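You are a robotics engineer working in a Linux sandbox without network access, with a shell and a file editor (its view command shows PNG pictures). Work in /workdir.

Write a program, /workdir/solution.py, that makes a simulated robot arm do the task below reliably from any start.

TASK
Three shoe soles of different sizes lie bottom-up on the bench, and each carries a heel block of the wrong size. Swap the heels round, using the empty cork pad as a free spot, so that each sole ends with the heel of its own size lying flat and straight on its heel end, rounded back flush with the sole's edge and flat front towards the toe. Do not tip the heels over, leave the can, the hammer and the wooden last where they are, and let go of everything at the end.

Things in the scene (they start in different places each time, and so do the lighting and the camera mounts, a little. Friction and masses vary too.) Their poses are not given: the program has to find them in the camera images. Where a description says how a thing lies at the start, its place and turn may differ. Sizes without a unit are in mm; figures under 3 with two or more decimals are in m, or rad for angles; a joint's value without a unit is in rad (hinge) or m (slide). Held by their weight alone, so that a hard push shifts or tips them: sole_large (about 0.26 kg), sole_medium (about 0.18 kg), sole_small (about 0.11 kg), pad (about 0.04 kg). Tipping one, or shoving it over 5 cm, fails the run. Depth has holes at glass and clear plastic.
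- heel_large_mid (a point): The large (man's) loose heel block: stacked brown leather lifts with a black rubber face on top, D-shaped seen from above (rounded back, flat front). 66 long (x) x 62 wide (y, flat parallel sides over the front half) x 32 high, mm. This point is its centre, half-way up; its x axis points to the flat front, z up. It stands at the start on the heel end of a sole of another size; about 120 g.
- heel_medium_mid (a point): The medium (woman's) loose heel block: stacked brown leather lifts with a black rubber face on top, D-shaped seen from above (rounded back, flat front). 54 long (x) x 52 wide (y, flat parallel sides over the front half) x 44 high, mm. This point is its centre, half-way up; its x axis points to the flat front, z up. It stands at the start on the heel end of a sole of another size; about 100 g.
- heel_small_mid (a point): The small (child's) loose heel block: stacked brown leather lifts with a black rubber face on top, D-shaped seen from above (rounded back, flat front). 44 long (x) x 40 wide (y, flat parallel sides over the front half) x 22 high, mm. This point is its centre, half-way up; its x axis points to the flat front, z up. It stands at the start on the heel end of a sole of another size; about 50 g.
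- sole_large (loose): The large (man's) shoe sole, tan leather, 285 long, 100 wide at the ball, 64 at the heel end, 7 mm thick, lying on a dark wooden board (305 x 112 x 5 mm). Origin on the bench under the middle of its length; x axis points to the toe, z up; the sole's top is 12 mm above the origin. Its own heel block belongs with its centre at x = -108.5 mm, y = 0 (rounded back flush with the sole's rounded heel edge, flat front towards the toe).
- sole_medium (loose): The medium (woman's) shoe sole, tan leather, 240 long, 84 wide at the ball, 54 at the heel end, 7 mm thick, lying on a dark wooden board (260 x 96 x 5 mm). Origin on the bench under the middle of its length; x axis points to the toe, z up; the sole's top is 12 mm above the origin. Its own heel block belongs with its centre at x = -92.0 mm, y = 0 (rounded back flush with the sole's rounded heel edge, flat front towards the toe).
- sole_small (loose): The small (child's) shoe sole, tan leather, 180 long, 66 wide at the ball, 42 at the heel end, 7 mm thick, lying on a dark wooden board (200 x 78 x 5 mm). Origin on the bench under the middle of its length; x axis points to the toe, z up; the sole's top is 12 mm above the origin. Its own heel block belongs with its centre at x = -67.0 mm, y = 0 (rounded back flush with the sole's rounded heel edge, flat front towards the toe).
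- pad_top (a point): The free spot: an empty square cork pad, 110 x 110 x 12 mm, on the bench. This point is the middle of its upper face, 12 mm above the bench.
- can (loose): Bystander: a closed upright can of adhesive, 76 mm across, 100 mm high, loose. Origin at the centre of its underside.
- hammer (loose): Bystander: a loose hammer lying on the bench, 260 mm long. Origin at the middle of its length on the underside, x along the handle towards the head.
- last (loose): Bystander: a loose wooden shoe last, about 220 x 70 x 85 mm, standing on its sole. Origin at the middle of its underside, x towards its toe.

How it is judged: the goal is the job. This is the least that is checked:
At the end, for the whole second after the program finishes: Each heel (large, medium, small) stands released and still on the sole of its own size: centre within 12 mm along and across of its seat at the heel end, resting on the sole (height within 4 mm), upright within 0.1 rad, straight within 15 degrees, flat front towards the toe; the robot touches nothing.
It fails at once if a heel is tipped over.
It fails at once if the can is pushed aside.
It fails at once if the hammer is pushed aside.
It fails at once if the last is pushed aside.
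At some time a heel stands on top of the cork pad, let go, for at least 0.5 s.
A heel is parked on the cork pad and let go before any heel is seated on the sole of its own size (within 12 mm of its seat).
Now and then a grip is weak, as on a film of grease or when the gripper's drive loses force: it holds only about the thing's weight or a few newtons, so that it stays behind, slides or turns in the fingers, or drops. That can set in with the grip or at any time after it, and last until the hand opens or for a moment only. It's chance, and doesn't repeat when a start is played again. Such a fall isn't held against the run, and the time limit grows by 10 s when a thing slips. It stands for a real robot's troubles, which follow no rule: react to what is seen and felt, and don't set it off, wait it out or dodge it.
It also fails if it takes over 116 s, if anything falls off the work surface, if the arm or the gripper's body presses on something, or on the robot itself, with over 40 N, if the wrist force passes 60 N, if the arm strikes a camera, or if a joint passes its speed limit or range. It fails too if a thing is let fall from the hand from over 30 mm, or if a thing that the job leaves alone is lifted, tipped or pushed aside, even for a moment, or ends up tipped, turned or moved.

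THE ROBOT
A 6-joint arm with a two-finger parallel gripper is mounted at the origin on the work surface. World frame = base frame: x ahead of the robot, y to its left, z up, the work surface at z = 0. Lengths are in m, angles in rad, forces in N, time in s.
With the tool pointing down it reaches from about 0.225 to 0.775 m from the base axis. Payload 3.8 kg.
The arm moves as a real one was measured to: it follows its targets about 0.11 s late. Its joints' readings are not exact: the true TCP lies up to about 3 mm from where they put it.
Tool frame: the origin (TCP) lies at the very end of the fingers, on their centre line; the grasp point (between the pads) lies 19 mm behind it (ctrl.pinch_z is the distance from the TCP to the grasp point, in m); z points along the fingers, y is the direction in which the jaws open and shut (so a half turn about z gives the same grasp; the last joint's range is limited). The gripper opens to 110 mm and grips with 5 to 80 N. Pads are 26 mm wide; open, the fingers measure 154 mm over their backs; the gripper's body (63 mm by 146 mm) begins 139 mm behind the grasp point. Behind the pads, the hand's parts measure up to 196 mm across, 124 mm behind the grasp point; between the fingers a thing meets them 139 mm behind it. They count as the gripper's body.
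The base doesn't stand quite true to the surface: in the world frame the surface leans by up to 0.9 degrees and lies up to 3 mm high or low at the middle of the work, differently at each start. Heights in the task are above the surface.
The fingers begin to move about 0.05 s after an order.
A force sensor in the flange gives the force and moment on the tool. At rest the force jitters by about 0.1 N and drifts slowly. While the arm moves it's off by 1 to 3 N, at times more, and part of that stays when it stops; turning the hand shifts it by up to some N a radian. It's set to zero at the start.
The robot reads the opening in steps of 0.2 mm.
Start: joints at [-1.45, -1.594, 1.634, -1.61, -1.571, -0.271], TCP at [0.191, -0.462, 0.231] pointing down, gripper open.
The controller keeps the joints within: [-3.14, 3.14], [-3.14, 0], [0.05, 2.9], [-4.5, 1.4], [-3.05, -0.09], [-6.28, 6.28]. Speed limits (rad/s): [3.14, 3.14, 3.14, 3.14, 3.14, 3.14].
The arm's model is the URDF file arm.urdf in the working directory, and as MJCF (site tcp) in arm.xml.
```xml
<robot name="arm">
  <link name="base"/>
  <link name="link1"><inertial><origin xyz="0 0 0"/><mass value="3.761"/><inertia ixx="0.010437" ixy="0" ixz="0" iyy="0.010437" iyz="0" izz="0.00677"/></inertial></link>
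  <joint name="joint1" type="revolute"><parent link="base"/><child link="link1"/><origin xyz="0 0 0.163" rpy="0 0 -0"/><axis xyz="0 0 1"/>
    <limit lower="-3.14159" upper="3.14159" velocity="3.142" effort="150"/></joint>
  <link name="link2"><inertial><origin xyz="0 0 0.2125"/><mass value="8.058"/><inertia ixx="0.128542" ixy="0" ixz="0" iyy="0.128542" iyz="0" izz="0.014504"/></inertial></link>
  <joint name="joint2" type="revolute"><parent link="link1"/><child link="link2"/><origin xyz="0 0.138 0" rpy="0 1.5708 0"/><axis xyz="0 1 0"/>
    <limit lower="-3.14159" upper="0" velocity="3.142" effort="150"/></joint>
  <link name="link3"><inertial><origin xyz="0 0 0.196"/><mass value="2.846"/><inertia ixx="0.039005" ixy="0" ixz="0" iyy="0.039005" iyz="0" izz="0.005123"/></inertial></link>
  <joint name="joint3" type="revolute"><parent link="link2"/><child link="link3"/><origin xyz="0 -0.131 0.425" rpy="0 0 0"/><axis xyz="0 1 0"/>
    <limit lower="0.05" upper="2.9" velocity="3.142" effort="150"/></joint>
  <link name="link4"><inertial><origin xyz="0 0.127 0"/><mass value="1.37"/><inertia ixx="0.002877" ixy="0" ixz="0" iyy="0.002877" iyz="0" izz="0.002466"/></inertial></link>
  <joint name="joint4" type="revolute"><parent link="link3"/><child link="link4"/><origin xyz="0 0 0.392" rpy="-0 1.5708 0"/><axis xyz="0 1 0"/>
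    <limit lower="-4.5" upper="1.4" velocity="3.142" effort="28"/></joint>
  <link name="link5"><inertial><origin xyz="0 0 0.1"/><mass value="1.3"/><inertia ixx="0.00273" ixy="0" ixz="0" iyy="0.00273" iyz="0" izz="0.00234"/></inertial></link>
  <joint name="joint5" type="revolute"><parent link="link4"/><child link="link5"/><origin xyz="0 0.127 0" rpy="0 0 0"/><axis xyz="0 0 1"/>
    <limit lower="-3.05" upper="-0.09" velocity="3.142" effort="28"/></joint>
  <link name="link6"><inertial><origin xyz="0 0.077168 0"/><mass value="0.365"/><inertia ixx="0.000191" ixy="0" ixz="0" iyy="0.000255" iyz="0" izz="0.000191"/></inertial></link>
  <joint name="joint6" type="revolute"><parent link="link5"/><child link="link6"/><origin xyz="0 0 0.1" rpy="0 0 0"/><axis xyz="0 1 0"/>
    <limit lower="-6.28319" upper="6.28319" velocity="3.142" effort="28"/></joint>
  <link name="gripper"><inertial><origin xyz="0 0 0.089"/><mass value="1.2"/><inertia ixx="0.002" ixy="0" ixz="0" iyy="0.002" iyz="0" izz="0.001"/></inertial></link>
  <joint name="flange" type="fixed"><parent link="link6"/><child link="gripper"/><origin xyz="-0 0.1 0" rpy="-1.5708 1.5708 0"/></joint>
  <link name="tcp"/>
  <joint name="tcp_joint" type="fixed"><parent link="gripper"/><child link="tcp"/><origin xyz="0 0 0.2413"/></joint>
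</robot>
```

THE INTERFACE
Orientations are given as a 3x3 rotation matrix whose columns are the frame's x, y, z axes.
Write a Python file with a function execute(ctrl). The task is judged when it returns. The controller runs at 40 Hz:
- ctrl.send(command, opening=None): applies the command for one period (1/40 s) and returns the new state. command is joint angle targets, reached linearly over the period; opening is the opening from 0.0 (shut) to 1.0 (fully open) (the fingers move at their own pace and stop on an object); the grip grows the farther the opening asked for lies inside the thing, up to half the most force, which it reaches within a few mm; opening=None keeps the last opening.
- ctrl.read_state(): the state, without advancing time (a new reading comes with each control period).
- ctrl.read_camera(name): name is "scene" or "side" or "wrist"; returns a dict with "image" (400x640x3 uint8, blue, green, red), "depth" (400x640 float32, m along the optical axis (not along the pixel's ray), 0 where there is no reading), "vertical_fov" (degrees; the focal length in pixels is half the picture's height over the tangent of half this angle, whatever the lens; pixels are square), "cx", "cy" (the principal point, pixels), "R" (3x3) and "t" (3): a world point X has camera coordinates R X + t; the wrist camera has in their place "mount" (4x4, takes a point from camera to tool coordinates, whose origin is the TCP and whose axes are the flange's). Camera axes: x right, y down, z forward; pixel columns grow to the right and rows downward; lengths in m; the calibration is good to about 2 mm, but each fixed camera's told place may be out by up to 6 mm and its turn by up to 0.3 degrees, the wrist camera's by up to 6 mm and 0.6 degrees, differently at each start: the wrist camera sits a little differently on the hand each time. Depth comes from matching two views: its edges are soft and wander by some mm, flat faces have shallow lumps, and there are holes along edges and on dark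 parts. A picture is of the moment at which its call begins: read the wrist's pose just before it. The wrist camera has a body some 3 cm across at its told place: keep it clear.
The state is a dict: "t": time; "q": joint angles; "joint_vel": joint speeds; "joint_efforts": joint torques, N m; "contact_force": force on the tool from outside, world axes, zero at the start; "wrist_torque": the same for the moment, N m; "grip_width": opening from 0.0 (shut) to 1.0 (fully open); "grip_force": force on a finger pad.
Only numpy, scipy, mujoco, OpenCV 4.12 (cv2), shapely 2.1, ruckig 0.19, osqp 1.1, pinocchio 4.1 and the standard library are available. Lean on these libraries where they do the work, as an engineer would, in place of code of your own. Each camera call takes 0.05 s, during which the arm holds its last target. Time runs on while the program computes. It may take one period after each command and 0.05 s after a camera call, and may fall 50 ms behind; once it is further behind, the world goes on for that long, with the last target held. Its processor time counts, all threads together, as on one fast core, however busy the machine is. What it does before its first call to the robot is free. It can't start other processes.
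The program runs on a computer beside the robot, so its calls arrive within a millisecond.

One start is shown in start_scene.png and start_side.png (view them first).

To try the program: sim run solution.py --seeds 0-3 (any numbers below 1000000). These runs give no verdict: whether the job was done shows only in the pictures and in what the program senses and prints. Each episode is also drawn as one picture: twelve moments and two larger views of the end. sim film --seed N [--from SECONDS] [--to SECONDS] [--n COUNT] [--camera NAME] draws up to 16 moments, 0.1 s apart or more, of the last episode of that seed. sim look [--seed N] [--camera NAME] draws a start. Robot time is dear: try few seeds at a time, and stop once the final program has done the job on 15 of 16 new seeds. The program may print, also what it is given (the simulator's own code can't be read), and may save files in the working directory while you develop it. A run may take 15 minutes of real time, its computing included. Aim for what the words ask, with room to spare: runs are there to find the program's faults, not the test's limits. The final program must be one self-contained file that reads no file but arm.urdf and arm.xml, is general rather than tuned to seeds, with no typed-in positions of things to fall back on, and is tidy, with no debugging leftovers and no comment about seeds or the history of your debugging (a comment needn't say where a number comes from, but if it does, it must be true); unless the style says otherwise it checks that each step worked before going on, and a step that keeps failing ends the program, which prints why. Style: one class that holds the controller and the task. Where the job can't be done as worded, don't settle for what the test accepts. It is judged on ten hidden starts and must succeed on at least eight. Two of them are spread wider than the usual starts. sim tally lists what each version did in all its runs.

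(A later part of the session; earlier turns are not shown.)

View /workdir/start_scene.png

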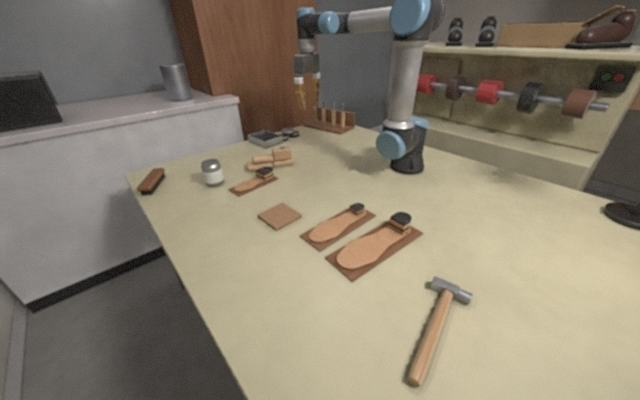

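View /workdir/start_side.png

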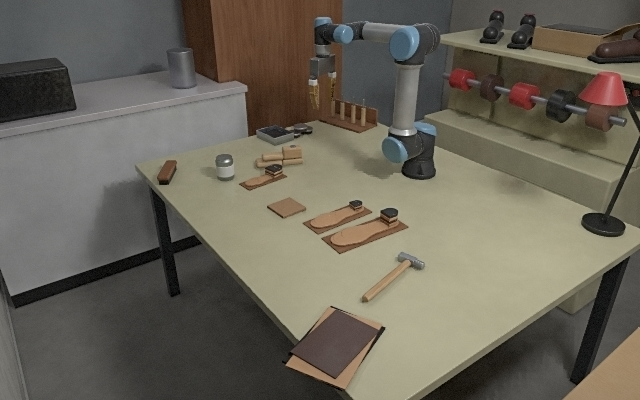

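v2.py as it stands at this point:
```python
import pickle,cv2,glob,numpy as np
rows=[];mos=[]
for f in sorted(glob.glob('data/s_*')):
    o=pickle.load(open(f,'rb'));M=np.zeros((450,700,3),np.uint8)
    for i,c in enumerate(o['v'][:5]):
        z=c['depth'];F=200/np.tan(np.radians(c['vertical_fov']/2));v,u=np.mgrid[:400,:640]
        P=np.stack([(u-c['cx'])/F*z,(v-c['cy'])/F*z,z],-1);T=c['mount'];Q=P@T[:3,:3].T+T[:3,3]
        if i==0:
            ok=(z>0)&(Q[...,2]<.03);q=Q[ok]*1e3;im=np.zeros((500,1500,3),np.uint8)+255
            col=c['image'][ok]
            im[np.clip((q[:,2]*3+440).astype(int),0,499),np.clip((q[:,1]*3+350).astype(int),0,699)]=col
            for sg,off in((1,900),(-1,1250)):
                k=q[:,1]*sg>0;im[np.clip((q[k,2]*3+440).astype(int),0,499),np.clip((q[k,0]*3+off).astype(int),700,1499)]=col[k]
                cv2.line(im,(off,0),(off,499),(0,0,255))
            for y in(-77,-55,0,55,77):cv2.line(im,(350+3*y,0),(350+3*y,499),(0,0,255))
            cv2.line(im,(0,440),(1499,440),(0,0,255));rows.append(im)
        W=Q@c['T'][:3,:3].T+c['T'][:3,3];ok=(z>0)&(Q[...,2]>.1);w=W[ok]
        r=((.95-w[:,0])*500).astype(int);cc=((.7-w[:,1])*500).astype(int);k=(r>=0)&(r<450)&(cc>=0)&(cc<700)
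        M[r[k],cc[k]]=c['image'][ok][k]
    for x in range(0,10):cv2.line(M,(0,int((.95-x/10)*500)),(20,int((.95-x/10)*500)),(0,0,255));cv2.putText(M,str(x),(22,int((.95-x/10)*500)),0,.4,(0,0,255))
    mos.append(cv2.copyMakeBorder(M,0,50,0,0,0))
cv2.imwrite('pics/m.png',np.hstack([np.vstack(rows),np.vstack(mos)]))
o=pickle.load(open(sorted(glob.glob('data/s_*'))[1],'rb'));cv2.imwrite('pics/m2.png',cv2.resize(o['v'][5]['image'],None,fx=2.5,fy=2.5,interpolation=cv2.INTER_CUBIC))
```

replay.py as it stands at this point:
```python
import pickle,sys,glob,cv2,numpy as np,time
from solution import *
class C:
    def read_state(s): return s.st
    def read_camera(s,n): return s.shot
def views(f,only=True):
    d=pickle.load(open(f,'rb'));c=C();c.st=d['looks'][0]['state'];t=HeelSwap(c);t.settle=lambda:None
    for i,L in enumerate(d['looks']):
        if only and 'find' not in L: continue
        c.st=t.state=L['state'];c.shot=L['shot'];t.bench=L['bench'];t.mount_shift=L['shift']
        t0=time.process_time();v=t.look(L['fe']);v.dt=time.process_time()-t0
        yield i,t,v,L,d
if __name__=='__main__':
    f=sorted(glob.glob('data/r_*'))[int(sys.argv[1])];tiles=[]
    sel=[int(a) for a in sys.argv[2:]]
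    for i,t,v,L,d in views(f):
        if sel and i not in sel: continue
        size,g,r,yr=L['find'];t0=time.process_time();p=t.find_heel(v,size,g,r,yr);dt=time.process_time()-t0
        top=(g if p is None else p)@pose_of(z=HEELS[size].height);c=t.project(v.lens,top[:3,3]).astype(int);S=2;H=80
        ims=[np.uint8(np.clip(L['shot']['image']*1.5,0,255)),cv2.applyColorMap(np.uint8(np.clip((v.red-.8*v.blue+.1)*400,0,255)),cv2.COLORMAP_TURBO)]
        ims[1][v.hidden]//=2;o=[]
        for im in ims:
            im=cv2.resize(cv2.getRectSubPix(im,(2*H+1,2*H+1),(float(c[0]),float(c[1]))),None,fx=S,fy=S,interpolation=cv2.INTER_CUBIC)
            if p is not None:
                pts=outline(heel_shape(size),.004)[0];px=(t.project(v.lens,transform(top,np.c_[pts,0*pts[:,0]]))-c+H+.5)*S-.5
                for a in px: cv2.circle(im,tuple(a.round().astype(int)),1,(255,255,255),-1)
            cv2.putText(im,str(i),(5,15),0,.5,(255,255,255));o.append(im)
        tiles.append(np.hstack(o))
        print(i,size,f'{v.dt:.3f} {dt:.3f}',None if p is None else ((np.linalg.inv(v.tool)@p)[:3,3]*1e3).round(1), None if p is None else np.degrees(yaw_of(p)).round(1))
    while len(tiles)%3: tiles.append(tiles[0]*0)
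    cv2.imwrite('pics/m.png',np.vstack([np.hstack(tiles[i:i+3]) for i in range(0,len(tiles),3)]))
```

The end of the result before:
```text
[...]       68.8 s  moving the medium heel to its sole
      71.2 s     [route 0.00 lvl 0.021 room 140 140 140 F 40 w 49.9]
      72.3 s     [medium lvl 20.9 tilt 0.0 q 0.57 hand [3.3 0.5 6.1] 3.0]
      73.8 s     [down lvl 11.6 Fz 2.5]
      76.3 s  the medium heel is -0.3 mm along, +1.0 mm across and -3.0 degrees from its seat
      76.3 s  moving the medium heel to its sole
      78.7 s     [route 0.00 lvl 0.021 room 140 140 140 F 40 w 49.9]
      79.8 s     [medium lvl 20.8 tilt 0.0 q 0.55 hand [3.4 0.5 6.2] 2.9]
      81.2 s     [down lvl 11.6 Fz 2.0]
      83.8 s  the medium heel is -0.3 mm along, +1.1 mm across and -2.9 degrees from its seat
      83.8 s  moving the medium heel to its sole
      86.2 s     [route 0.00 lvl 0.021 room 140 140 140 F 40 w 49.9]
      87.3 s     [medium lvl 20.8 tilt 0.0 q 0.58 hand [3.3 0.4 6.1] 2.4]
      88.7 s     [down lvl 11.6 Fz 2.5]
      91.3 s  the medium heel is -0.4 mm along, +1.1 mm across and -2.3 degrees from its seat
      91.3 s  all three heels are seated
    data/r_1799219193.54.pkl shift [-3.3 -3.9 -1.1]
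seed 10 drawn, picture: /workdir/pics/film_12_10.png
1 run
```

```bash
cd /workdir; ls data; sed -i "s/size,g,r,yr=L\['find'\];/size,g,r,yr=L['find'];yr=yr if np.ndim(yr) else (ALL_YAWS if yr>1 else [0.]);/" replay.py; python - <<'E'
import pickle,cv2,numpy as np
d=pickle.load(open('data/r_1799218683.56.pkl','rb'))
im=[L['shot']['image'] for L in d['looks'][7:16]]
cv2.imwrite('pics/m2.png',np.vstack([np.hstack(im[i:i+3]) for i in (0,3,6)]))
E
python replay.py -1
```

View /workdir/pics/m2.png

View /workdir/pics/m.png

```text
p0.pkl
r_1799218319.43.pkl
r_1799218683.56.pkl
r_1799218746.42.pkl
r_1799218773.52.pkl
r_1799218820.80.pkl
r_1799219193.54.pkl
s_1799217308.387.pkl
s_1799217351.144.pkl
s_1799217395.658.pkl
7 small 0.104 0.306 [-44.8  -1.3 114. ] 8.2
8 small 0.135 0.027 [4.1 0.4 6.2] -1.4
9 small 0.089 0.177 [-46.    0.5 113.1] -2.0
10 medium 0.035 0.299 [-43.4   0.9 112.1] -7.4
11 medium 0.060 0.054 [3.2 0.3 6.2] 8.1
12 medium 0.070 0.339 [-46.1   0.5 113.3] 2.6
13 large 0.057 0.335 [-42.8  -0.8 111.6] 4.3
14 large 0.062 0.053 [4.  0.4 6. ] -3.7
15 large 0.042 0.362 [-45.9   0.7 113.2] -4.5
16 small 0.066 0.295 [-46.4  -0.9 113.6] -1.7
17 small 0.095 0.046 None None
18 small 0.060 0.343 [-45.9   0.8 113.1] -1.4
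19 medium 0.142 0.260 [-46.3  -1.  114.7] 2.7
20 medium 0.060 0.038 [3.4 0.6 6.1] 8.5
21 medium 0.051 0.269 [-46.    0.6 113.3] 2.3
22 medium 0.057 0.036 [3.3 0.3 6.1] 8.3
23 medium 0.068 0.375 [-46.    0.6 113.3] 2.4
24 medium 0.067 0.055 [3.3 0.5 6.1] 8.5
25 medium 0.048 0.321 [-46.    0.5 113.3] 2.4
26 medium 0.069 0.048 [3.4 0.5 6.2] 8.4
27 medium 0.061 0.348 [-46.    0.5 113.3] 2.5
28 medium 0.065 0.048 [3.3 0.4 6.1] 7.9
29 medium 0.110 0.352 [-46.    0.5 113.3] 3.2
```

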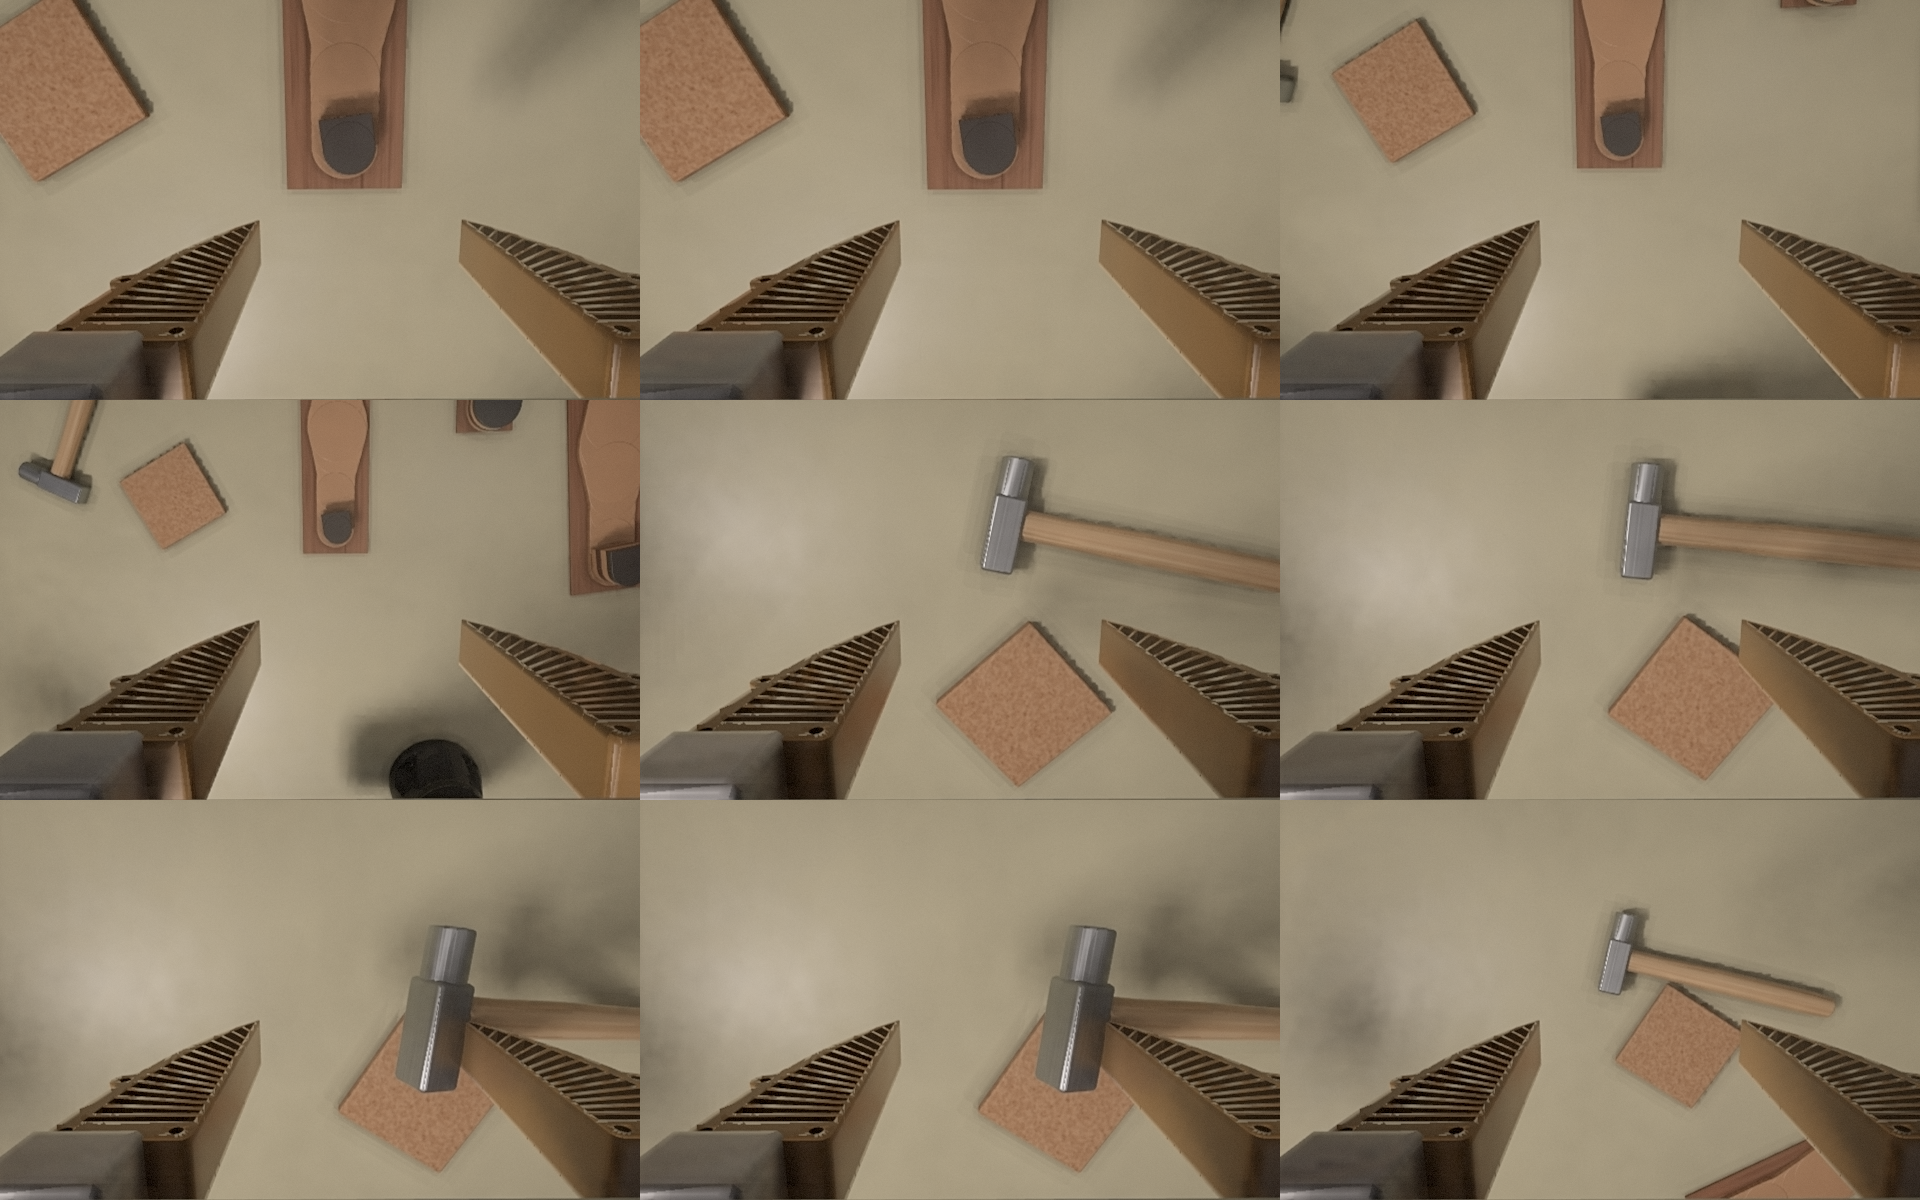

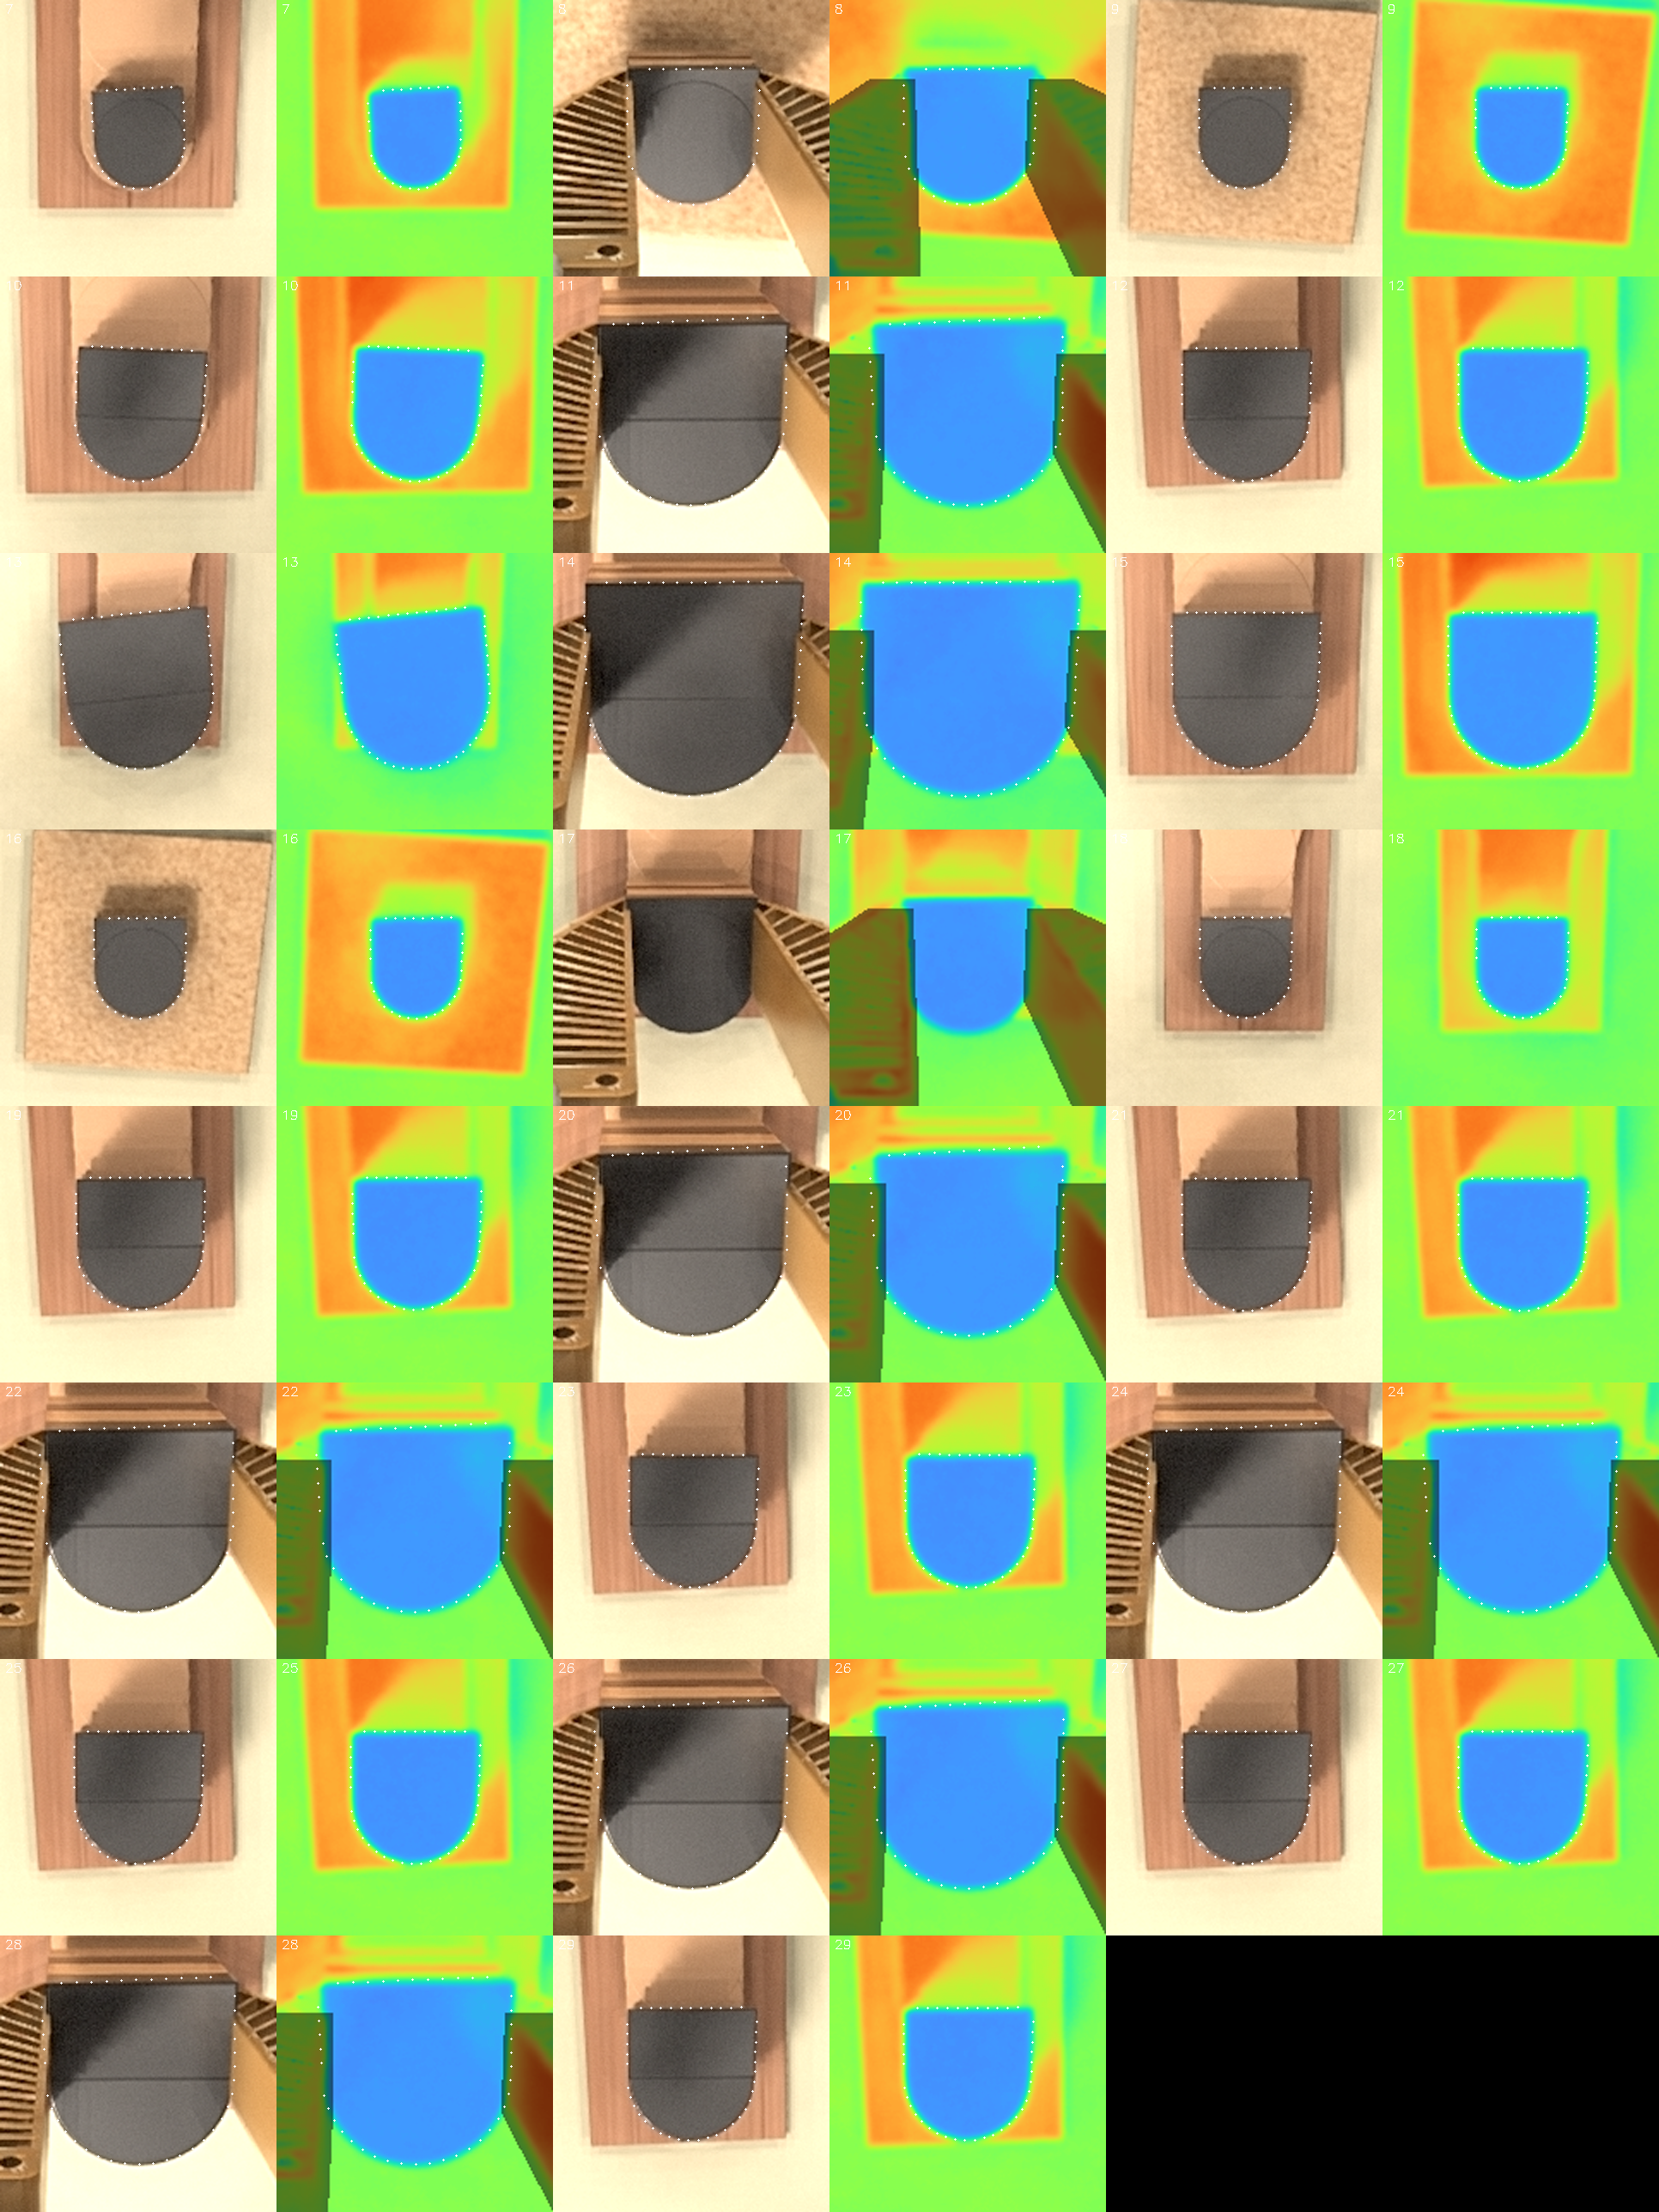

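```bash
cd /workdir; cat > stat.py.txt <<'E'
from replay import *
for f in sorted(glob.glob('data/r_*')):
    print(f);out=[]
    for i,t,v,L,d in views(f):
        size,g,r,yr=L['find']
        if '683.56' in f and i>9: continue
        c=t.project(v.lens,(g@pose_of(z=HEELS[size].height))[:3,3]).astype(int);s=np.s_[c[1]-12:c[1]+12,c[0]-12:c[0]+12]
        F=v.red-.8*v.blue
        out.append(f'{size[0]}{"H" if L["fe"] else ""} {np.median(v.red[s]/v.blue[s]):.2f}/{np.percentile(F[s],95):.3f}/{v.valid[s].mean():.1f}')
    print('  ',' | '.join(out))
E
python stat.py.txt
```

```text
data/r_1799218319.43.pkl
   s 0.84/0.019/1.0 | sH 0.84/0.025/1.0 | s 0.84/0.020/1.0 | s 0.84/0.019/1.0 | sH 0.84/0.026/1.0 | s 0.84/0.019/1.0 | m 0.84/0.018/1.0 | mH 0.84/0.026/1.0 | m 0.84/0.019/1.0 | l 0.84/0.022/1.0 | lH 0.84/0.026/1.0 | l 0.84/0.019/1.0 | s 0.84/0.019/1.0 | sH 0.85/0.024/1.0 | s 0.84/0.020/1.0 | m 0.84/0.021/1.0 | mH 0.84/0.028/1.0 | m 0.84/0.020/1.0 | m 0.84/0.018/1.0 | mH 0.84/0.028/1.0 | m 0.84/0.020/1.0
data/r_1799218683.56.pkl
   s 0.92/0.065/1.0 | s 0.92/0.065/1.0 | s 0.93/0.074/1.0
data/r_1799218746.42.pkl
   s 0.83/0.019/1.0 | sH 0.86/0.019/0.9 | s 0.83/0.015/1.0 | m 0.84/0.020/1.0 | mH 0.84/0.019/1.0 | m 0.84/0.019/1.0 | l 0.84/0.019/1.0 | lH 0.85/0.023/1.0 | l 0.84/0.021/1.0 | s 0.83/0.017/1.0 | sH 0.84/0.020/1.0 | s 0.83/0.018/1.0
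data/r_1799218773.52.pkl
   s 0.84/0.024/1.0 | sH 0.85/0.022/0.9 | s 0.84/0.021/1.0 | m 0.84/0.020/1.0 | mH 0.85/0.022/1.0 | m 0.84/0.024/1.0 | l 0.84/0.018/1.0 | lH 0.85/0.022/1.0 | l 0.84/0.021/1.0 | s 0.84/0.020/1.0 | sH 0.84/0.023/1.0 | s 0.84/0.017/1.0 | sH 0.85/0.022/1.0 | s 0.84/0.017/1.0
data/r_1799218820.80.pkl
   s 0.84/0.021/1.0 | s 0.84/0.022/1.0 | sH 0.86/0.020/0.9 | s 0.84/0.022/1.0 | m 0.84/0.021/1.0 | mH 0.86/0.017/0.9 | m 0.84/0.021/1.0 | l 0.84/0.021/1.0 | lH 0.87/0.020/1.0 | l 0.84/0.023/1.0 | s 0.84/0.024/1.0 | sH 0.86/0.020/1.0 | s 0.85/0.023/1.0 | sH 0.87/0.016/0.9 | s 0.84/0.021/1.0
data/r_1799219193.54.pkl
   s 0.84/0.023/1.0 | sH 0.85/0.029/1.0 | s 0.84/0.024/1.0 | m 0.85/0.026/1.0 | mH 0.85/0.027/1.0 | m 0.85/0.023/1.0 | l 0.85/0.025/1.0 | lH 0.86/0.025/1.0 | l 0.85/0.026/1.0 | s 0.84/0.023/1.0 | sH 0.86/0.023/1.0 | s 0.85/0.025/1.0 | m 0.85/0.024/1.0 | mH 0.85/0.027/1.0 | m 0.85/0.023/1.0 | mH 0.85/0.028/1.0 | m 0.85/0.023/1.0 | mH 0.85/0.027/1.0 | m 0.85/0.023/1.0 | mH 0.85/0.027/1.0 | m 0.85/0.023/1.0 | mH 0.85/0.027/1.0 | m 0.85/0.023/1.0
```

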